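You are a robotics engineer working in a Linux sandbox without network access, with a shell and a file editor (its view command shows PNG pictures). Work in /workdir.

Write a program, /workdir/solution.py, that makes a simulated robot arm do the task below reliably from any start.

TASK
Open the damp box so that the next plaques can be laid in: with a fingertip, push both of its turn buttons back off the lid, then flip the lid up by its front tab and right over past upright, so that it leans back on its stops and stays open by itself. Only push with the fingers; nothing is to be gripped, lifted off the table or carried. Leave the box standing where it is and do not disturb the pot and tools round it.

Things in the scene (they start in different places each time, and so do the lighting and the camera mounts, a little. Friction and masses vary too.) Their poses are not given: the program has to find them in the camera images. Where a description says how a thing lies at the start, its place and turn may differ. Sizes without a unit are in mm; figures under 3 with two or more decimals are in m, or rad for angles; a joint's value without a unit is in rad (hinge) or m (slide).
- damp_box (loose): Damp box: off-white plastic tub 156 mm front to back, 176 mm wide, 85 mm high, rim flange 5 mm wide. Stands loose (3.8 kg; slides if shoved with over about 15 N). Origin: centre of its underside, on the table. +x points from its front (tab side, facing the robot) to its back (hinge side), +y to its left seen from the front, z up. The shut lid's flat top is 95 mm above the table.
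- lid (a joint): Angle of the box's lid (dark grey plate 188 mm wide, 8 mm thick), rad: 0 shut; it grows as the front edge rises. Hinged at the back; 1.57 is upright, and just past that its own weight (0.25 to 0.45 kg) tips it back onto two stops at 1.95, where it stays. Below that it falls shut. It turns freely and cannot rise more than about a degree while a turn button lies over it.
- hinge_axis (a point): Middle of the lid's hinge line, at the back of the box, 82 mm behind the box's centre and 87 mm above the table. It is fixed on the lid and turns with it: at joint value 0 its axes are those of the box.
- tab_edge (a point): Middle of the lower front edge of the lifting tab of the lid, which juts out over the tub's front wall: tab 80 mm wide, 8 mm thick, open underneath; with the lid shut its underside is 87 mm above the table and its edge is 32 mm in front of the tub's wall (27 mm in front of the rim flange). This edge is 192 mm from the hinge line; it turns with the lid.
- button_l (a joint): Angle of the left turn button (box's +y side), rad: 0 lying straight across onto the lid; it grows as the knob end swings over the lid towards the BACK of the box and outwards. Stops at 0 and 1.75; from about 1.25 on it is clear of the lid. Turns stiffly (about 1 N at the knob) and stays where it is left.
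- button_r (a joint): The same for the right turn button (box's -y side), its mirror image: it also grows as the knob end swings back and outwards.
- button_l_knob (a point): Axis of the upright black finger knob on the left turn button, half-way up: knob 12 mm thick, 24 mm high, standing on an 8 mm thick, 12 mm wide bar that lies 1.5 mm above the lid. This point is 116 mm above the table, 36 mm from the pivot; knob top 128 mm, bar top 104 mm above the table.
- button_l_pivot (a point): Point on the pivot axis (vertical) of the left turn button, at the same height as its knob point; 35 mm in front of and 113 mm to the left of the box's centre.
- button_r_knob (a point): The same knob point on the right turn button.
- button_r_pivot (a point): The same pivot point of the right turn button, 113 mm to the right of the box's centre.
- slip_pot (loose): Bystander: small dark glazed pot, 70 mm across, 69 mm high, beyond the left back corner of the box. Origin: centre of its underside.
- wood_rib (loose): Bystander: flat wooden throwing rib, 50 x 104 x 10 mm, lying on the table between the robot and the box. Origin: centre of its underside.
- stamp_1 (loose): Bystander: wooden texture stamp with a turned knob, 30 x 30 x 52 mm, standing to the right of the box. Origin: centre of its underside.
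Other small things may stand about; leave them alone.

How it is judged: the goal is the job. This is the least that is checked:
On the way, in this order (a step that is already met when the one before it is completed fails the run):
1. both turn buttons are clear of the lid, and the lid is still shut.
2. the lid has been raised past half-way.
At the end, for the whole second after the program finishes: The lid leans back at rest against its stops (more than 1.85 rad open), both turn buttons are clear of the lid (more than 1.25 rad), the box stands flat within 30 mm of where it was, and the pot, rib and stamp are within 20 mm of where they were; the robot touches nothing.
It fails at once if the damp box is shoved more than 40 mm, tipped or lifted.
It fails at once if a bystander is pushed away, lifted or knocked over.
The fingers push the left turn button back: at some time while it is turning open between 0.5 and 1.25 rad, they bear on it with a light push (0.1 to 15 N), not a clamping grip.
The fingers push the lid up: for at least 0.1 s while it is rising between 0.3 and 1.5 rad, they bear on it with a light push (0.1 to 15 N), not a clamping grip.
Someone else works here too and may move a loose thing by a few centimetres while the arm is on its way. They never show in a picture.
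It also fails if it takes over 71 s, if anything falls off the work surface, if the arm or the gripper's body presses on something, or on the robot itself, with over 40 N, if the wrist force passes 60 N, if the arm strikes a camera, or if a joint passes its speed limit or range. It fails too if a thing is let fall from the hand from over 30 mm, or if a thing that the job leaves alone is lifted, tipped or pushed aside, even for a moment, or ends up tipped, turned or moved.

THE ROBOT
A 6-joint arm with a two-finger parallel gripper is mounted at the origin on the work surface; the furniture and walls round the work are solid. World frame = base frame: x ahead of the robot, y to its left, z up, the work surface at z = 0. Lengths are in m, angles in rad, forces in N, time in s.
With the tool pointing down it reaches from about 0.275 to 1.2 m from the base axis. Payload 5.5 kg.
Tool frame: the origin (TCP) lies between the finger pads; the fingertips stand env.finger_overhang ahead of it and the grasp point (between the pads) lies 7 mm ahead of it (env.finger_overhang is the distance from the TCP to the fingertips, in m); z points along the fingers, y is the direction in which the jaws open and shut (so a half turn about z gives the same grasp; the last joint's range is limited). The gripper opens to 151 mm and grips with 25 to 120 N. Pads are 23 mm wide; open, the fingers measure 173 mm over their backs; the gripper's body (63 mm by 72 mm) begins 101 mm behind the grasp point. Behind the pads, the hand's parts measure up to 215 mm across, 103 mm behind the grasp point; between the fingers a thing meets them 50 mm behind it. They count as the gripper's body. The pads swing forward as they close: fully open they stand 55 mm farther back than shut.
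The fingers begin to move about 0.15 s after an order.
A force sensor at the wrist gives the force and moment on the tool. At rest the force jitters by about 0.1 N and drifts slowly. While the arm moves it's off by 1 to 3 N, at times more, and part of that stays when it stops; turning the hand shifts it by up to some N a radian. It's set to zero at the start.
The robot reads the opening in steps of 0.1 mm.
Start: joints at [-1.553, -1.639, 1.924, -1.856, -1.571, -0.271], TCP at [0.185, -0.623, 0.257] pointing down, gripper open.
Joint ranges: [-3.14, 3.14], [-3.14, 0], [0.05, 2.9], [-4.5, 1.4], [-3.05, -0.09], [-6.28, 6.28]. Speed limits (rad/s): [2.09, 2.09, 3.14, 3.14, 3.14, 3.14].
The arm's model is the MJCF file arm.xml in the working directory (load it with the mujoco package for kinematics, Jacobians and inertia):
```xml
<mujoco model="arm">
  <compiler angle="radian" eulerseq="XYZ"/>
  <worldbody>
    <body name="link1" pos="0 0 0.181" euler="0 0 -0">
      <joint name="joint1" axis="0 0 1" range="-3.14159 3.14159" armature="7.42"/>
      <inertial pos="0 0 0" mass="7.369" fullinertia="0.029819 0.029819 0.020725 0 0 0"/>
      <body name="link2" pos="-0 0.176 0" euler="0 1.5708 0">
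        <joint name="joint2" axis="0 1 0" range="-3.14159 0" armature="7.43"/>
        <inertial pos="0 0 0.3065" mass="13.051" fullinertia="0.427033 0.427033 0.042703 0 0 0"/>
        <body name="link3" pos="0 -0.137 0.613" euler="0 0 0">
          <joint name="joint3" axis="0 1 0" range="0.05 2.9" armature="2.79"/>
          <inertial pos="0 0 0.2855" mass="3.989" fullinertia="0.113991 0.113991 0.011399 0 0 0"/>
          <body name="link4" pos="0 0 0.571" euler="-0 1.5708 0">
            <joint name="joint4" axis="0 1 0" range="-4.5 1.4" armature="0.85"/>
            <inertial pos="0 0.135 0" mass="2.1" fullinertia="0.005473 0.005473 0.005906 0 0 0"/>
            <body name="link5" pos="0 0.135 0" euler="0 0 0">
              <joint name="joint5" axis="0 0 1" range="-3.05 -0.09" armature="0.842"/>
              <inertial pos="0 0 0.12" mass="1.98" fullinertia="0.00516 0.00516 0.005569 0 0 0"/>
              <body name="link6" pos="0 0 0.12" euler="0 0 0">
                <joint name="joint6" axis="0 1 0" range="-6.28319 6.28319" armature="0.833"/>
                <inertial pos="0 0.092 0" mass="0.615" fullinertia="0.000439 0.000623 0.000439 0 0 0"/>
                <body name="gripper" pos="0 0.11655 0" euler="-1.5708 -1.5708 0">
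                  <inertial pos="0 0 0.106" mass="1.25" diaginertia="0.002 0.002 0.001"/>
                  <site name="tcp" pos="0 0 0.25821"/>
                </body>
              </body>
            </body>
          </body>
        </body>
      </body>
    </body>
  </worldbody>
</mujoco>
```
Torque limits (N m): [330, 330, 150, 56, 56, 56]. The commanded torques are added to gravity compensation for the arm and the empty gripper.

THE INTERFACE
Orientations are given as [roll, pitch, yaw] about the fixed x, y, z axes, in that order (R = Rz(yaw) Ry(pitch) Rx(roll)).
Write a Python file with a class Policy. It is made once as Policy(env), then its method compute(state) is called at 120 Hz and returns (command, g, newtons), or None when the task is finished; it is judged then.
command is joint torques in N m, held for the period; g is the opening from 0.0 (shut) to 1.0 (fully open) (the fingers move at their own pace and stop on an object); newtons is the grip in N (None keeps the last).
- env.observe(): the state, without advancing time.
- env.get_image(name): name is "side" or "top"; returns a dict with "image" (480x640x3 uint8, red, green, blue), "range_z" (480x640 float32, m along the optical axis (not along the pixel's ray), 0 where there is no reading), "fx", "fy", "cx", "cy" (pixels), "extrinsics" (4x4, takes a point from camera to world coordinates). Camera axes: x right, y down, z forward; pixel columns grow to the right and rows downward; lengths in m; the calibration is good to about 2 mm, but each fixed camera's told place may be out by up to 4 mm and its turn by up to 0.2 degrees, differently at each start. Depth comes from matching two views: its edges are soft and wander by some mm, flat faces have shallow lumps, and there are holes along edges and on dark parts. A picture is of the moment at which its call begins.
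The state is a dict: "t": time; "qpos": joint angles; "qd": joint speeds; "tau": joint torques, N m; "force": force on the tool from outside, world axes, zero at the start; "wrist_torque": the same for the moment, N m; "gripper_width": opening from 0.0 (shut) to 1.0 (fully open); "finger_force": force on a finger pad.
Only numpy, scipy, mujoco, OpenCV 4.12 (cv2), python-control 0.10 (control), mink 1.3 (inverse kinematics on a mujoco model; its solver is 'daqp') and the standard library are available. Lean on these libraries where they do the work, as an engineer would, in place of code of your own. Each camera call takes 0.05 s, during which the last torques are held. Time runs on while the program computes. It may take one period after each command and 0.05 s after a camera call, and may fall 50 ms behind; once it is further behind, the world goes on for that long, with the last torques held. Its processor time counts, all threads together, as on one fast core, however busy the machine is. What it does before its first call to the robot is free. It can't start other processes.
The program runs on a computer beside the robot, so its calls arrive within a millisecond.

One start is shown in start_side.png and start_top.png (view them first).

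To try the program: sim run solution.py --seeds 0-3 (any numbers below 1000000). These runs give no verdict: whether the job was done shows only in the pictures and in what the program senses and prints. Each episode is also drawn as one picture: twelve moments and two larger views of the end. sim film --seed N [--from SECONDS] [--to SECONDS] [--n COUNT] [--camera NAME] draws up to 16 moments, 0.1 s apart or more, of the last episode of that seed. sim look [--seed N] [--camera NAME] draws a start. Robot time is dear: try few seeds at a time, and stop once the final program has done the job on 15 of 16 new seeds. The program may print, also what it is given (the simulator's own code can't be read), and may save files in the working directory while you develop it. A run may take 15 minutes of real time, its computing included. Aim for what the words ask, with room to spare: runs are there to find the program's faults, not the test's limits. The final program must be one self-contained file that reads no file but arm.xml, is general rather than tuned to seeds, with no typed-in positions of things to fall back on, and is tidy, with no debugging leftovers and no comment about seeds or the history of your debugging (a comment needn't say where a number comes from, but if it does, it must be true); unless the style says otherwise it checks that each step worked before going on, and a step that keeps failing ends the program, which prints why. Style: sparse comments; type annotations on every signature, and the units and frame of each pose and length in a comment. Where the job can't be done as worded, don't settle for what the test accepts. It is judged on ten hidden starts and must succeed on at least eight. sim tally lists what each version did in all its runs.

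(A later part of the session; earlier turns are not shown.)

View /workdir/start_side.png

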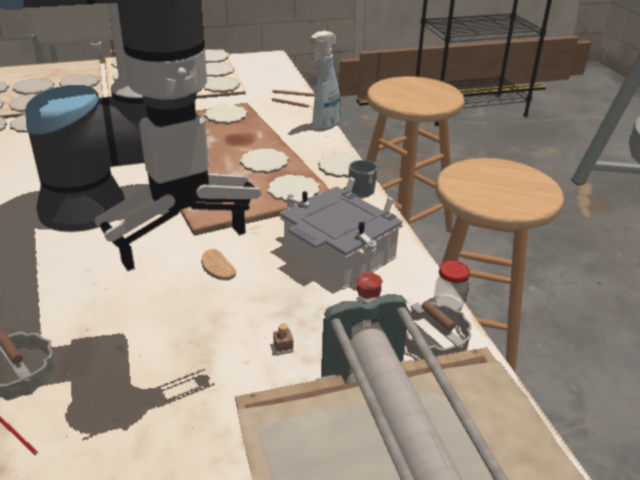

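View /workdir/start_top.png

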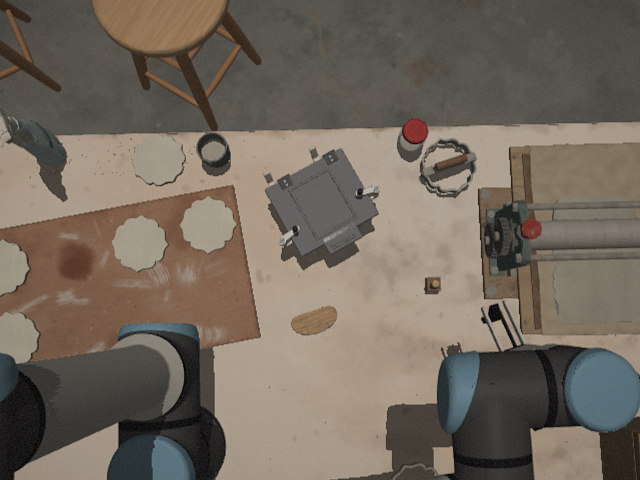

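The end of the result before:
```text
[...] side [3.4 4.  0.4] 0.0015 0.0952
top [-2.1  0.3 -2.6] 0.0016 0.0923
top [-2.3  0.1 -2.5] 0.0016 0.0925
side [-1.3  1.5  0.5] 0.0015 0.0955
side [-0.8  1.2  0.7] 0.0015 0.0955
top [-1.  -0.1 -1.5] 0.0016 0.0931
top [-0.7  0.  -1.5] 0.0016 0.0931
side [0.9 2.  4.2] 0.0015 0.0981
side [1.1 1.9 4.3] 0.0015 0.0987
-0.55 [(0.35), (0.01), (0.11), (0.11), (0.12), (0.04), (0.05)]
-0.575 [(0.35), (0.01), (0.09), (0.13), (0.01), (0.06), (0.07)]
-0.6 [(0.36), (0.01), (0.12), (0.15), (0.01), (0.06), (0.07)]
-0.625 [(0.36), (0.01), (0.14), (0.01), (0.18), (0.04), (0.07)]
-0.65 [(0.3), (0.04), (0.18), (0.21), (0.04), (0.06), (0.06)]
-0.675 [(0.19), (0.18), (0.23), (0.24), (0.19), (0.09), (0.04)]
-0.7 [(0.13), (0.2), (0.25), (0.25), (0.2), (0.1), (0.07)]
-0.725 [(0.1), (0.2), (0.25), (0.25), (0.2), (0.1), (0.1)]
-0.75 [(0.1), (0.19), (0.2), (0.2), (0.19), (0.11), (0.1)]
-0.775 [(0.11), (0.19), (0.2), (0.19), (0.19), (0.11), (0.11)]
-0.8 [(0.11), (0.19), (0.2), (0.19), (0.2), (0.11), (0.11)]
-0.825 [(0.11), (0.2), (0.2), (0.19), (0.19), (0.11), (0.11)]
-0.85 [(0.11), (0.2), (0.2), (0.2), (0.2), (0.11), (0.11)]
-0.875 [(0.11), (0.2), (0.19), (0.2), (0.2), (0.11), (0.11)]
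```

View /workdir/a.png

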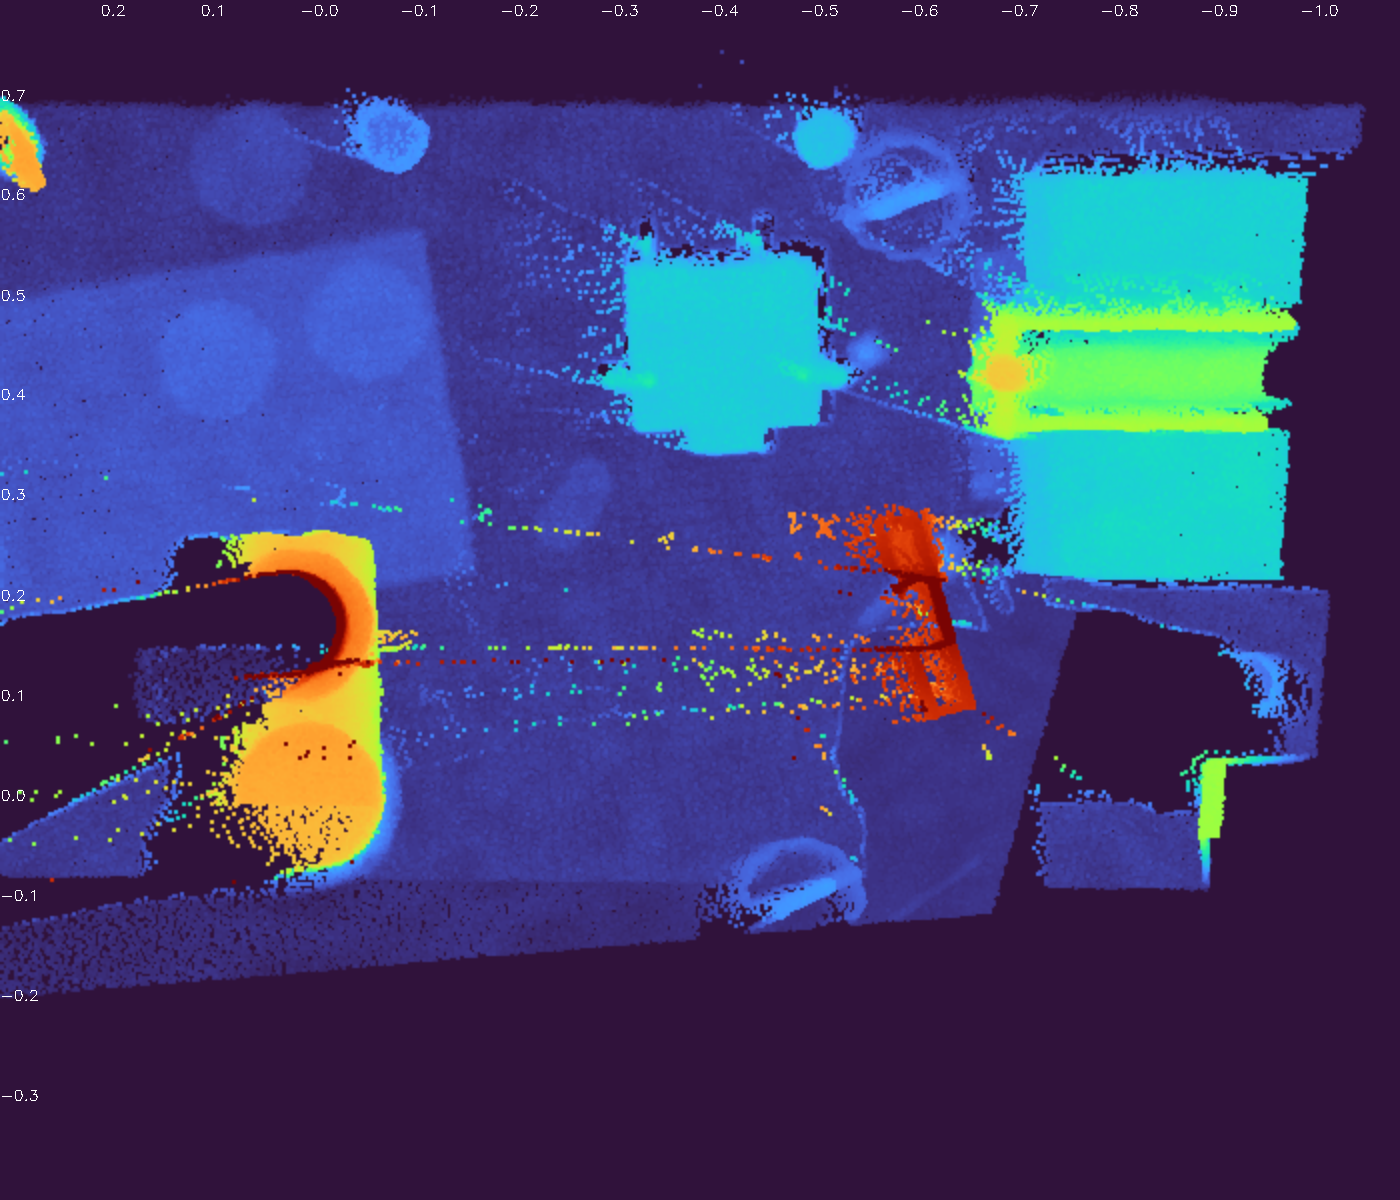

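```bash
cd /workdir; cat > vis.py <<'E'
from __future__ import annotations

from dataclasses import dataclass
from typing import Any, Callable, Generator

import cv2
import mink
import mujoco
import numpy as np
from scipy.ndimage import map_coordinates
from scipy.optimize import least_squares
from scipy.spatial.transform import Rotation, Slerp
from scipy.special import expit

Array = np.ndarray

# Box geometry: m, box frame (x front to back, y left, z up from the table).
LID_TOP = 0.095
LID_HALF = (0.084, 0.094)
TAB_FRONT, TAB_HALF_WIDTH = -0.110, 0.040
HINGE = np.array([0.082, 0.0, 0.087])
TAB_RADIUS = 0.192
PIVOT_X, PIVOT_Y = -0.035, 0.113
KNOB_ARM, KNOB_RADIUS = 0.036, 0.006
BAR_TOP, KNOB_TOP = 0.104, 0.128
LEFT, RIGHT = 1, -1


@dataclass(frozen=True)
class Box:
    """Pose of the box on the table: m and rad, world frame."""

    x: float
    y: float
    yaw: float

    def rotation(self) -> Array:
        c, s = np.cos(self.yaw), np.sin(self.yaw)
        return np.array([[c, -s, 0.0], [s, c, 0.0], [0.0, 0.0, 1.0]])

    def to_world(self, points: Array) -> Array:
        return points @ self.rotation().T + (self.x, self.y, 0.0)

    def to_box(self, points: Array) -> Array:
        return (points - (self.x, self.y, 0.0)) @ self.rotation()

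    def shift_to(self, other: Box) -> float:
        """Largest distance (m) between like lid corners of the two poses."""
        corners = np.array([[i * LID_HALF[0], j * LID_HALF[1], 0.0] for i in (-1, 1) for j in (-1, 1)])
        return float(np.linalg.norm(self.to_world(corners) - other.to_world(corners), axis=1).max())


def lid_distance(points: Array) -> Array:
    """Signed distance (m, negative inside) of box-frame points from the shut lid's outline."""
    x, y = points[..., 0], np.abs(points[..., 1])
    plate = np.maximum(np.abs(x) - LID_HALF[0], y - LID_HALF[1])
    tab = np.maximum(np.maximum(TAB_FRONT - x, x), y - TAB_HALF_WIDTH)
    return np.minimum(plate, tab)


def button_point(side: int, angle: Array | float, radius: float, height: float) -> Array:
    """Box-frame point (m) on a button's bar at an angle (rad), radius from the pivot and height."""
    return np.stack([PIVOT_X + radius * np.sin(angle), side * (PIVOT_Y - radius * np.cos(angle)),
                     np.full_like(angle, height)], axis=-1)


class View:
    """One picture with depth, its camera pose levelled against the table top."""

    def __init__(self, shot: dict[str, Any], pose: Array | None = None) -> None:
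        self.grey = cv2.cvtColor(shot["image"], cv2.COLOR_RGB2GRAY).astype(np.float32)
        self.depth = shot["range_z"]
        self.focal = np.array([shot["fx"], shot["fy"]])
        self.centre = np.array([shot["cx"], shot["cy"]])
        self.pose = np.array(shot["extrinsics"]) if pose is None else pose  # camera to world, m
        if pose is None:
            self._level()

    def _level(self) -> None:
        points = self.cloud(step=4)
        points = points[np.abs(points[:, 2]) < 0.012]
        basis = np.c_[points[:, :2] - self.pose[:2, 3], np.ones(len(points))]
        flat = np.ones(len(points), bool)
        for tolerance in (0.006, 0.004, 0.003, 0.003, 0.003):
            plane = np.linalg.lstsq(basis[flat], points[flat, 2], rcond=None)[0]
            flat = np.abs(basis @ plane - points[:, 2]) < tolerance
        self.pose[:3, :3] = Rotation.from_rotvec([-plane[1], plane[0], 0.0]).as_matrix() @ self.pose[:3, :3]
        self.pose[2, 3] -= plane[2]

    def cloud(self, step: int = 1, around: Array | None = None) -> Array:
        """World points (m) of every step-th pixel, or of the window that holds the given world points."""
        low, high = np.zeros(2, int), np.array(self.depth.shape[::-1])
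        if around is not None:
            pixels = self.project(around).astype(int)
            low, high = np.clip(pixels.min(axis=0), low, high), np.clip(pixels.max(axis=0), low, high)
        rows, cols = np.mgrid[low[1]:high[1]:step, low[0]:high[0]:step].reshape(2, -1)
        depth = self.depth[rows, cols]
        rays = np.c_[(np.c_[cols, rows] - self.centre) / self.focal, np.ones(len(depth))]
        return (rays * depth[:, None])[depth > 0] @ self.pose[:3, :3].T + self.pose[:3, 3]

    def project(self, points: Array) -> Array:
        """Pixels (column, row) of world points (m)."""
        local = (points - self.pose[:3, 3]) @ self.pose[:3, :3]
        return local[..., :2] / local[..., 2:] * self.focal + self.centre

    def brightness(self, points: Array) -> Array:
        """Grey level seen at world points (m)."""
        return map_coordinates(self.grey, np.moveaxis(self.project(points)[..., ::-1], -1, 0), order=1)

    def lid_plane(self, points: Array) -> tuple[Array, Array]:
        """Where unblocked rays cross the plane of the lid top (m, world), and which of them end there."""
        points = points[points[:, 2] < LID_TOP + 0.008]
        eye = self.pose[:3, 3]
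        crossings = eye + (points - eye) * ((LID_TOP - eye[2]) / (points[:, 2:] - eye[2]))
        return crossings, points[:, 2] > LID_TOP - 0.012


def surroundings(box: Box, half: float, top: float) -> Array:
    """World corners (m) of a block round the box, from the lid's height up to top."""
    return box.to_world(np.array([[x, y, z] for x in (-half, half) for y in (-half, half) for z in (LID_TOP, top)]))


def search_box(view: View) -> Box:
    """Rough pose of the shut box, by matching the lid's outline over the whole picture."""
    cell, half = 0.006, 23  # m, cells
    crossings, on_lid = view.lid_plane(view.cloud(step=2))
    origin = crossings[:, :2].min(axis=0)
    index = ((crossings[:, :2] - origin) / cell).round().astype(int)
    grid = np.zeros(index.max(axis=0) + 1, np.float32)
    grid[index[:, 0], index[:, 1]] = np.where(on_lid, 1.0, -1.0)
    offsets = np.moveaxis(np.mgrid[-half:half + 1, -half:half + 1, 0:1][..., 0], 0, -1) * cell
    matches = []
    for yaw in np.arange(-1.2, 1.21, 0.1):
        distance = lid_distance(Box(0.0, 0.0, yaw).to_box(offsets))
        template = np.select([distance < 0.0, distance < 0.025], [1.0, -1.5]).astype(np.float32)
        _, score, _, (col, row) = cv2.minMaxLoc(cv2.matchTemplate(grid, template, cv2.TM_CCORR))
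        matches.append((score, *(origin + (np.array([row, col]) + half) * cell), yaw))
    return Box(*max(matches)[1:])


def fit_box(view: View, guess: Box) -> tuple[Box, float]:
    """Refined pose, and the share of the pixels along the lid's outline that agree with it."""
    crossings, on_lid = view.lid_plane(view.cloud(around=surroundings(guess, 0.14, LID_TOP)))
    params = np.array([guess.x, guess.y, guess.yaw, 0.0])
    for band, softness in ((0.025, 0.004), (0.012, 0.0015)):  # m
        local = Box(*params[:3]).to_box(crossings)
        at_button = (np.abs(local[:, 0] + 0.015) < 0.035) & (np.abs(local[:, 1]) > 0.07)
        used = (np.abs(lid_distance(local)) < band) & ~at_button
        if used.sum() < 500:
            return guess, 0.0
        points, labels = crossings[used], on_lid[used]

        def misfit(p: Array) -> Array:
            return expit((p[3] - lid_distance(Box(*p[:3]).to_box(points))) / softness) - labels

        fit = least_squares(misfit, params, x_scale=[1, 1, 10, 1], ftol=1e-3, max_nfev=12)
        params = fit.x
    return Box(*params[:3]), float(np.mean(np.abs(fit.fun) < 0.5))


def button_angle(view: View, box: Box, side: int) -> float | None:
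    """Angle (rad) at which a black knob stands on a bright bar, or None if there is none to see."""
    angles = np.arange(-0.15, 1.95, 0.02)
    spots = np.array([[0, 0, 0], [2, 0, 0], [-2, 0, 0], [0, 2, 0], [0, -2, 0], [0, 0, -6]]) * 1e-3
    knobs = button_point(side, angles, KNOB_ARM, KNOB_TOP - 0.003)
    knob = view.brightness(box.to_world(knobs[:, None] + spots)).mean(axis=1)
    best = np.argmin(knob)
    lid = np.median(view.brightness(box.to_world(np.array([[x, y, LID_TOP] for x in (-0.03, 0.0, 0.03) for y in (-0.03, 0.0, 0.03)]))))
    points = box.to_box(view.cloud(around=surroundings(box, 0.14, KNOB_TOP)))
    near = np.linalg.norm(points[:, :2] - knobs[best, :2], axis=1) < 0.008
    print('   knob',side,round(angles[best],2),'grey',round(knob[best]),'lid',round(lid),'2nd',round(knob[abs(angles-angles[best])>.45].min()),'z',near.sum(),np.percentile(points[near,2],[50,90]).round(3))
    return float(angles[best])
E
cat > t.py <<'E'
import pickle,glob,time
from vis import *
fs=sorted(glob.glob('data/s*.pkl'))
D=[pickle.load(open(f,'rb')) for f in fs]
ims=[]
for d in D:
  for k in (0,1):
    t=time.process_time();v=View(d['top'][k]);t1=time.process_time();g=search_box(v);t2=time.process_time();b,q=fit_box(v,g);t3=time.process_time()
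    s=View(d['side'][k]);b2,q2=fit_box(s,b)
    print(np.round([b.x,b.y,b.yaw,q],4),'side-top',np.round([(b2.x-b.x)*1e3,(b2.y-b.y)*1e3,b2.yaw-b.yaw,q2],3),np.round([t1-t,t2-t1,t3-t2],3))
    a=[button_angle(v,b,sd) for sd in (1,-1)]
  # rectified
  g=np.stack(np.meshgrid(np.arange(.15,-.15,-.0005),np.arange(.15,-.15,-.0005),[.095],indexing='ij'),-1)[:,:,0]
  px=v.project(b.to_world(g)).astype(np.float32)
  I=cv2.remap(d['top'][1]['image'][:,:,::-1].copy(),px[...,0],px[...,1],cv2.INTER_CUBIC)
  I[abs(lid_distance(g))<.0003]=(0,255,0)
  for sd,an in zip((1,-1),a):
    for p in (button_point(sd,an,.036,.128),button_point(sd,an,0,.104)):
      u=v.project(b.to_world(p)); i,j=np.unravel_index(np.linalg.norm(px-u,axis=-1).argmin(),g.shape[:2]); cv2.circle(I,(int(j),int(i)),12,(0,0,255))
  ims.append(I)
cv2.imwrite('a.png',np.vstack([np.hstack(ims[:3]),np.hstack(ims[3:6])]))
E
python t.py
```

View /workdir/a.png

```text
[ 0.5638 -0.248   0.1959  0.9342] side-top [  3.552 -13.551  -0.033   0.867] [0.036 0.169 0.093]
   knob 1 0.07 grey 21 lid 94 2nd 82 z 57 [0.108 0.123]
   knob -1 0.07 grey 21 lid 94 2nd 95 z 62 [0.105 0.124]
[ 0.5622 -0.2484  0.1914  0.941 ] side-top [  4.117 -13.847  -0.02    0.874] [0.015 0.192 0.11 ]
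   knob 1 0.07 grey 24 lid 94 2nd 81 z 59 [0.107 0.122]
   knob -1 0.09 grey 24 lid 94 2nd 95 z 65 [0.106 0.124]
[ 0.552  -0.3473  0.0456  0.9325] side-top [-3.864 -9.083 -0.024  0.874] [0.013 0.134 0.074]
   knob 1 0.25 grey 29 lid 99 2nd 96 z 58 [0.11  0.123]
   knob -1 0.23 grey 21 lid 99 2nd 88 z 60 [0.102 0.123]
[ 0.5518 -0.3484  0.0378  0.935 ] side-top [-2.403 -8.129 -0.01   0.885] [0.012 0.085 0.049]
   knob 1 0.21 grey 27 lid 99 2nd 97 z 58 [0.104 0.121]
   knob -1 0.25 grey 23 lid 99 2nd 86 z 60 [0.104 0.123]
[ 0.4566 -0.4183  0.0434  0.9435] side-top [-2.53  -6.914 -0.019  0.892] [0.007 0.076 0.047]
   knob 1 -0.03 grey 53 lid 129 2nd 103 z 52 [0.107 0.122]
   knob -1 0.01 grey 44 lid 129 2nd 118 z 56 [0.108 0.122]
[ 0.4576 -0.4179  0.0338  0.9337] side-top [-2.393 -5.785 -0.017  0.906] [0.012 0.08  0.04 ]
   knob 1 -0.07 grey 49 lid 128 2nd 102 z 46 [0.105 0.123]
   knob -1 0.03 grey 43 lid 128 2nd 118 z 52 [0.109 0.122]
[ 0.53   -0.3407 -0.2774  0.9396] side-top [-2.658e+00 -2.073e+00  1.000e-03  8.920e-01] [0.013 0.129 0.088]
   knob 1 0.17 grey 27 lid 107 2nd 108 z 58 [0.104 0.122]
   knob -1 0.21 grey 28 lid 107 2nd 86 z 50 [0.102 0.122]
[ 0.5299 -0.3398 -0.2716  0.947 ] side-top [-1.821 -3.864 -0.025  0.892] [0.014 0.146 0.09 ]
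   knob 1 0.17 grey 22 lid 108 2nd 108 z 57 [0.103 0.124]
   knob -1 0.19 grey 26 lid 108 2nd 84 z 53 [0.104 0.121]
[ 0.5358 -0.2984  0.0546  0.9354] side-top [  0.614 -11.634   0.012   0.868] [0.014 0.16  0.081]
   knob 1 0.15 grey 29 lid 115 2nd 109 z 54 [0.106 0.123]
   knob -1 0.11 grey 26 lid 115 2nd 110 z 58 [0.104 0.124]
[ 0.5357 -0.2974  0.0625  0.9361] side-top [-2.0000e-02 -1.3244e+01  3.0000e-03  8.6900e-01] [0.014 0.075 0.081]
   knob 1 0.15 grey 28 lid 116 2nd 111 z 56 [0.105 0.123]
   knob -1 0.09 grey 29 lid 116 2nd 112 z 57 [0.1   0.118]
[ 0.4583 -0.3137 -0.0372  0.9291] side-top [ -6.263 -14.811  -0.017   0.882] [0.012 0.152 0.082]
   knob 1 -0.09 grey 43 lid 125 2nd 93 z 53 [0.103 0.124]
   knob -1 0.05 grey 41 lid 125 2nd 117 z 52 [0.103 0.122]
[ 0.4573 -0.3143 -0.0383  0.9261] side-top [ -4.907 -11.003  -0.024   0.866] [0.01  0.123 0.081]
   knob 1 -0.07 grey 45 lid 125 2nd 94 z 52 [0.104 0.123]
   knob -1 0.07 grey 40 lid 125 2nd 117 z 52 [0.103 0.122]
```

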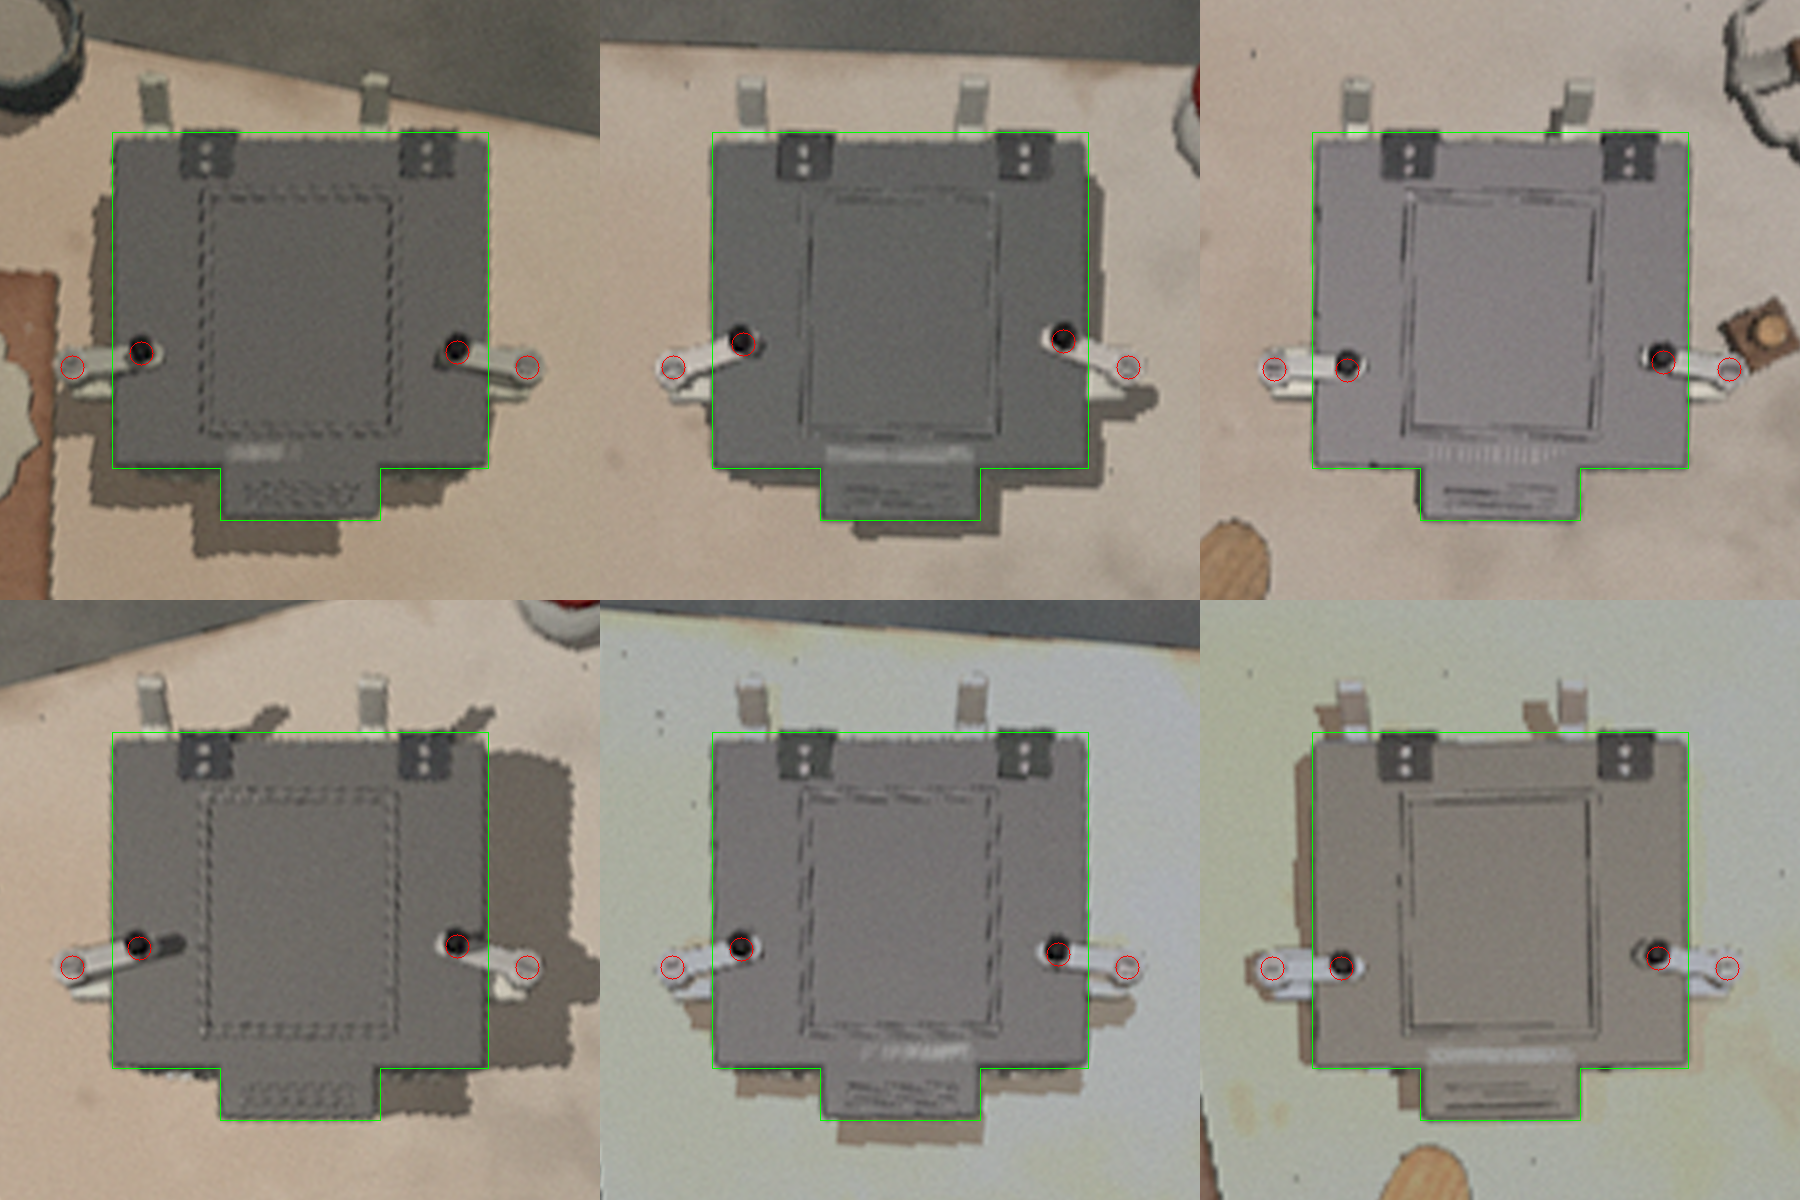

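```bash
cd /workdir; cat > k.py <<'E'
from vis import *
m=mujoco.MjModel.from_xml_path('arm.xml')
q0=np.array([-1.553, -1.639, 1.924, -1.856, -1.571, -0.271])
c=mink.Configuration(m,q0); print(c.get_transform_frame_to_world('tcp','site').as_matrix().round(3))
task=mink.FrameTask('tcp','site',1,0.3,lm_damping=1e-3)
def rot(h,a):
    z=np.array([np.cos(h)*np.cos(a),np.sin(h)*np.cos(a),-np.sin(a)]);y=np.array([np.sin(h),-np.cos(h),0]);return np.c_[np.cross(y,z),y,z]
def ik(p,R):
    task.set_target(mink.SE3.from_rotation_and_translation(mink.SO3.from_matrix(R),p-0.025*R[:,2]))
    for i in range(60):
        v=mink.solve_ik(c,[task],1,'daqp',1e-5); c.integrate_inplace(v*min(1,.15/(abs(v).max()+1e-9)),1)
    return c.q.copy(),np.linalg.norm(task.compute_error(c))
np.set_printoptions(precision=2,suppress=True,linewidth=200)
for a in (35,45):
 for x,y in((.44,-.24),(.44,-.3),(.44,-.43),(.58,-.24),(.58,-.43)):
  for yaw in(-.5,0,.5):
   for h in sorted({yaw,max(yaw,.2)}):
    c.update(q0);b=Box(x,y,yaw)
    q,e=ik(b.to_world(np.array([-.14,0,.065])),rot(h,np.radians(a)))
    w=c.data.xpos[6].copy();w4=c.data.xpos[4].copy()
    q2,e2=ik(b.to_world(np.array([.11,0,.26])),rot(h,np.radians(a)))
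    print(a,x,y,yaw,h,q,round(e,3),'wrist',w,w4,round(np.hypot(*w[:2]),2),q2)
E
python k.py
```

```text
[[ 0.285 -0.959 -0.     0.185]
 [-0.959 -0.285 -0.    -0.623]
 [ 0.     0.    -1.     0.257]
 [ 0.     0.     0.     1.   ]]
35 0.44 -0.24 -0.5 -0.5 [-3.07 -3.13  2.73 -0.29 -1.37 -2.79] 0.265 wrist [ 0.02 -0.17  0.32] [ 0.09 -0.03  0.41] 0.17 [-2.85 -3.14  2.29  0.13 -0.95 -2.65]
35 0.44 -0.24 -0.5 0.2 [-2.41 -2.37  2.77 -1.08 -1.14 -2.81] 0.0 wrist [-0.   -0.24  0.29] [-0.04 -0.09  0.39] 0.24 [-1.46 -2.01  2.43 -1.86 -0.62 -1.72]
35 0.44 -0.24 0 0 [-2.49 -2.36  2.77 -1.13 -1.05 -2.73] 0.0 wrist [-0.03 -0.24  0.29] [-0.05 -0.08  0.38] 0.24 [-1.38 -2.22  2.6  -2.21 -0.64 -1.25]
35 0.44 -0.24 0 0.2 [-2.24 -2.06  2.7  -1.37 -1.02 -2.69] 0.0 wrist [-0.02 -0.31  0.29] [-0.08 -0.16  0.38] 0.31 [-1.4  -2.1   2.49 -1.92 -0.61 -1.62]
35 0.44 -0.24 0.5 0.5 [-1.89 -1.65  2.45 -1.57 -0.98 -2.65] 0.0 wrist [ 0.03 -0.46  0.29] [-0.07 -0.34  0.38] 0.47 [-1.37 -2.    2.37 -1.54 -0.67 -2.06]
35 0.44 -0.3 -0.5 -0.5 [-2.89 -3.04  2.77 -0.45 -1.13 -2.67] 0.16 wrist [ 0.02 -0.17  0.31] [ 0.07 -0.02  0.4 ] 0.18 [-1.25 -2.07  2.66 -2.97 -0.98 -0.49]
35 0.44 -0.3 -0.5 0.2 [-2.21 -2.09  2.71 -1.37 -0.99 -2.66] 0.0 wrist [-0.   -0.3   0.29] [-0.06 -0.15  0.38] 0.3 [-1.47 -1.89  2.36 -1.89 -0.62 -1.75]
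35 0.44 -0.3 0 0 [-2.28 -2.09  2.72 -1.46 -0.9  -2.55] 0.0 wrist [-0.03 -0.3   0.29] [-0.07 -0.15  0.38] 0.3 [-1.42 -2.08  2.54 -2.24 -0.63 -1.31]
35 0.44 -0.3 0 0.2 [-2.12 -1.87  2.62 -1.54 -0.93 -2.59] 0.0 wrist [-0.02 -0.37  0.29] [-0.09 -0.22  0.38] 0.37 [-1.43 -1.97  2.42 -1.94 -0.61 -1.67]
35 0.44 -0.3 0.5 0.5 [-1.85 -1.54  2.35 -1.59 -0.95 -2.62] 0.0 wrist [ 0.03 -0.52  0.29] [-0.08 -0.41  0.38] 0.52 [-1.39 -1.89  2.29 -1.55 -0.68 -2.1 ]
35 0.44 -0.43 -0.5 -0.5 [-2.42 -2.72  2.87 -1.27 -0.69 -2.13] 0.0 wrist [ 0.03 -0.21  0.29] [ 0.02 -0.03  0.35] 0.21 [-1.36 -1.82  2.52 -3.02 -0.9  -0.58]
35 0.44 -0.43 -0.5 0.2 [-2.   -1.72  2.54 -1.69 -0.85 -2.47] 0.0 wrist [-0.   -0.43  0.29] [-0.09 -0.29  0.37] 0.43 [-1.5  -1.66  2.17 -1.91 -0.62 -1.79]
35 0.44 -0.43 0 0 [-2.05 -1.71  2.56 -1.84 -0.76 -2.31] 0.0 wrist [-0.03 -0.43  0.29] [-0.1  -0.28  0.36] 0.43 [-1.46 -1.82  2.38 -2.29 -0.62 -1.38]
35 0.44 -0.43 0 0.2 [-1.97 -1.59  2.43 -1.73 -0.83 -2.45] 0.0 wrist [-0.02 -0.5   0.29] [-0.11 -0.36  0.37] 0.5 [-1.46 -1.73  2.25 -1.96 -0.62 -1.73]
35 0.44 -0.43 0.5 0.5 [-1.79 -1.34  2.12 -1.59 -0.91 -2.57] 0.0 wrist [ 0.03 -0.65  0.29] [-0.08 -0.54  0.38] 0.65 [-1.43 -1.67  2.11 -1.55 -0.7  -2.16]
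35 0.58 -0.24 -0.5 -0.5 [-0.83 -2.    2.9  -3.24 -1.4  -0.23] 0.196 wrist [ 0.25 -0.02  0.37] [ 0.1  -0.05  0.29] 0.26 [-0.77 -1.76  2.51 -3.27 -1.35 -0.16]
35 0.58 -0.24 -0.5 0.2 [-1.74 -2.21  2.81 -1.7  -0.7  -2.16] 0.0 wrist [ 0.14 -0.24  0.29] [ 0.02 -0.11  0.35] 0.27 [-1.14 -1.74  2.36 -2.51 -0.65 -1.18]
35 0.58 -0.24 0 0 [-1.85 -2.25  2.84 -1.79 -0.66 -2.03] 0.0 wrist [ 0.11 -0.24  0.29] [ 0.01 -0.1   0.34] 0.27 [-1.   -1.8   2.49 -2.92 -0.81 -0.73]
35 0.58 -0.24 0 0.2 [-1.76 -1.98  2.74 -1.83 -0.71 -2.19] 0.0 wrist [ 0.12 -0.31  0.29] [ 0.01 -0.18  0.35] 0.33 [-1.06 -1.77  2.41 -2.62 -0.68 -1.06]
35 0.58 -0.24 0.5 0.5 [-1.58 -1.59  2.44 -1.82 -0.77 -2.34] 0.0 wrist [ 0.17 -0.46  0.29] [ 0.04 -0.36  0.36] 0.49 [-1.07 -1.77  2.31 -2.12 -0.61 -1.56]
35 0.58 -0.43 -0.5 -0.5 [-1.53 -1.63  2.9  -3.41 -0.81 -0.8 ] 0.05 wrist [ 0.18 -0.23  0.31] [ 0.04 -0.13  0.25] 0.29 [-1.05 -1.59  2.36 -3.22 -1.13 -0.34]
35 0.58 -0.43 -0.5 0.2 [-1.66 -1.64  2.56 -2.1  -0.67 -2.05] 0.0 wrist [ 0.14 -0.43  0.29] [ 0.01 -0.31  0.34] 0.45 [-1.26 -1.51  2.11 -2.32 -0.62 -1.39]
35 0.58 -0.43 0 0 [-1.72 -1.61  2.59 -2.35 -0.63 -1.82] 0.0 wrist [ 0.11 -0.43  0.29] [-0.   -0.29  0.32] 0.44 [-1.18 -1.59  2.28 -2.75 -0.71 -0.95]
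35 0.58 -0.43 0 0.2 [-1.68 -1.54  2.45 -2.07 -0.68 -2.08] 0.0 wrist [ 0.12 -0.5   0.29] [-0.   -0.37  0.34] 0.51 [-1.22 -1.56  2.17 -2.4  -0.63 -1.3 ]
35 0.58 -0.43 0.5 0.5 [-1.58 -1.31  2.11 -1.77 -0.77 -2.34] 0.0 wrist [ 0.17 -0.65  0.29] [ 0.04 -0.55  0.36] 0.68 [-1.21 -1.53  2.05 -1.89 -0.62 -1.81]
45 0.44 -0.24 -0.5 -0.5 [-2.16 -3.14  2.73 -1.   -0.96 -1.74] 0.187 wrist [ 0.13 -0.12  0.39] [0.08 0.05 0.41] 0.18 [-1.06 -2.15  2.56 -2.69 -1.19 -0.41]
45 0.44 -0.24 -0.5 0.2 [-2.24 -2.53  2.73 -1.12 -1.1  -2.61] 0.0 wrist [ 0.04 -0.23  0.35] [-0.01 -0.07  0.42] 0.23 [-1.34 -2.    2.36 -1.95 -0.79 -1.53]
45 0.44 -0.24 0 0 [-2.31 -2.49  2.73 -1.22 -1.02 -2.48] 0.0 wrist [ 0.02 -0.24  0.35] [-0.02 -0.08  0.41] 0.24 [-1.24 -2.16  2.49 -2.22 -0.84 -1.12]
45 0.44 -0.24 0 0.2 [-2.12 -2.22  2.68 -1.44 -1.03 -2.49] 0.0 wrist [ 0.02 -0.3   0.35] [-0.04 -0.14  0.42] 0.3 [-1.27 -2.07  2.41 -2.   -0.79 -1.43]
45 0.44 -0.24 0.5 0.5 [-1.81 -1.78  2.47 -1.67 -1.02 -2.49] 0.0 wrist [ 0.07 -0.44  0.35] [-0.04 -0.31  0.41] 0.45 [-1.26 -2.02  2.32 -1.69 -0.8  -1.83]
45 0.44 -0.3 -0.5 -0.5 [-2.55 -3.14  2.71 -0.7  -0.99 -2.21] 0.1 wrist [ 0.09 -0.15  0.37] [0.1  0.02 0.42] 0.17 [-1.15 -2.06  2.52 -2.7  -1.13 -0.49]
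45 0.44 -0.3 -0.5 0.2 [-2.07 -2.24  2.69 -1.45 -1.   -2.44] 0.0 wrist [ 0.04 -0.29  0.35] [-0.03 -0.14  0.41] 0.29 [-1.37 -1.9   2.29 -1.96 -0.79 -1.57]
45 0.44 -0.3 0 0 [-2.13 -2.21  2.7  -1.58 -0.93 -2.3 ] 0.0 wrist [ 0.02 -0.3   0.35] [-0.04 -0.14  0.4 ] 0.3 [-1.29 -2.05  2.43 -2.22 -0.82 -1.18]
45 0.44 -0.3 0 0.2 [-2.02 -2.01  2.62 -1.64 -0.97 -2.39] 0.0 wrist [ 0.02 -0.36  0.35] [-0.05 -0.21  0.41] 0.36 [-1.32 -1.97  2.35 -2.   -0.79 -1.49]
45 0.44 -0.3 0.5 0.5 [-1.78 -1.65  2.38 -1.72 -1.01 -2.46] 0.0 wrist [ 0.07 -0.5   0.35] [-0.04 -0.38  0.41] 0.51 [-1.3  -1.92  2.26 -1.69 -0.81 -1.88]
45 0.44 -0.43 -0.5 -0.5 [-2.1  -2.52  2.85 -1.88 -0.79 -1.61] 0.0 wrist [ 0.07 -0.23  0.35] [ 0.01 -0.06  0.35] 0.24 [-1.27 -1.85  2.4  -2.74 -1.05 -0.6 ]
45 0.44 -0.43 -0.5 0.2 [-1.9  -1.83  2.54 -1.81 -0.91 -2.26] 0.0 wrist [ 0.04 -0.42  0.35] [-0.05 -0.27  0.4 ] 0.42 [-1.42 -1.68  2.11 -1.96 -0.79 -1.64]
45 0.44 -0.43 0 0 [-1.95 -1.8   2.55 -1.97 -0.85 -2.08] 0.0 wrist [ 0.02 -0.43  0.35] [-0.07 -0.28  0.39] 0.43 [-1.37 -1.82  2.29 -2.24 -0.81 -1.28]
45 0.44 -0.43 0 0.2 [-1.89 -1.69  2.44 -1.86 -0.91 -2.25] 0.0 wrist [ 0.02 -0.49  0.35] [-0.07 -0.34  0.4 ] 0.49 [-1.38 -1.75  2.18 -2.   -0.79 -1.58]
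45 0.44 -0.43 0.5 0.5 [-1.74 -1.44  2.16 -1.74 -0.98 -2.41] 0.0 wrist [ 0.07 -0.63  0.35] [-0.05 -0.51  0.41] 0.64 [-1.36 -1.71  2.09 -1.68 -0.83 -1.97]
45 0.58 -0.24 -0.5 -0.5 [-0.99 -2.2   2.9  -2.92 -1.27 -0.38] 0.08 wrist [ 0.24 -0.05  0.38] [ 0.07 -0.04  0.31] 0.24 [-0.74 -1.8   2.39 -2.93 -1.4  -0.17]
45 0.58 -0.24 -0.5 0.2 [-1.54 -2.22  2.77 -1.96 -0.8  -1.81] 0.0 wrist [ 0.18 -0.23  0.35] [ 0.04 -0.11  0.37] 0.29 [-1.05 -1.76  2.26 -2.38 -0.83 -1.13]
45 0.58 -0.24 0 0 [-1.64 -2.21  2.8  -2.09 -0.79 -1.67] 0.0 wrist [ 0.16 -0.24  0.35] [ 0.03 -0.11  0.36] 0.29 [-0.91 -1.82  2.36 -2.66 -0.98 -0.74]
45 0.58 -0.24 0 0.2 [-1.61 -2.04  2.7  -2.01 -0.81 -1.9 ] 0.0 wrist [ 0.16 -0.3   0.35] [ 0.03 -0.17  0.38] 0.34 [-0.97 -1.79  2.3  -2.45 -0.86 -1.03]
45 0.58 -0.24 0.5 0.5 [-1.49 -1.67  2.44 -1.95 -0.87 -2.14] 0.0 wrist [ 0.21 -0.44  0.35] [ 0.07 -0.34  0.39] 0.49 [-0.98 -1.78  2.23 -2.12 -0.79 -1.44]
45 0.58 -0.43 -0.5 -0.5 [-1.43 -1.79  2.84 -3.15 -0.97 -0.75] 0.0 wrist [ 0.21 -0.23  0.35] [ 0.06 -0.15  0.29] 0.31 [-1.   -1.63  2.24 -2.91 -1.22 -0.37]
45 0.58 -0.43 -0.5 0.2 [-1.56 -1.71  2.53 -2.21 -0.8  -1.83] 0.0 wrist [ 0.18 -0.42  0.35] [ 0.04 -0.3   0.37] 0.46 [-1.2  -1.53  2.02 -2.24 -0.8  -1.33]
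45 0.58 -0.43 0 0 [-1.61 -1.67  2.55 -2.41 -0.79 -1.63] 0.0 wrist [ 0.16 -0.43  0.35] [ 0.03 -0.3   0.35] 0.46 [-1.11 -1.62  2.17 -2.54 -0.88 -0.96]
45 0.58 -0.43 0 0.2 [-1.59 -1.61  2.43 -2.18 -0.81 -1.88] 0.0 wrist [ 0.16 -0.49  0.35] [ 0.03 -0.37  0.37] 0.51 [-1.14 -1.57  2.08 -2.3  -0.81 -1.25]
45 0.58 -0.43 0.5 0.5 [-1.52 -1.38  2.13 -1.91 -0.88 -2.16] 0.0 wrist [ 0.21 -0.63  0.35] [ 0.07 -0.53  0.4 ] 0.67 [-1.14 -1.56  2.   -1.94 -0.79 -1.67]
```

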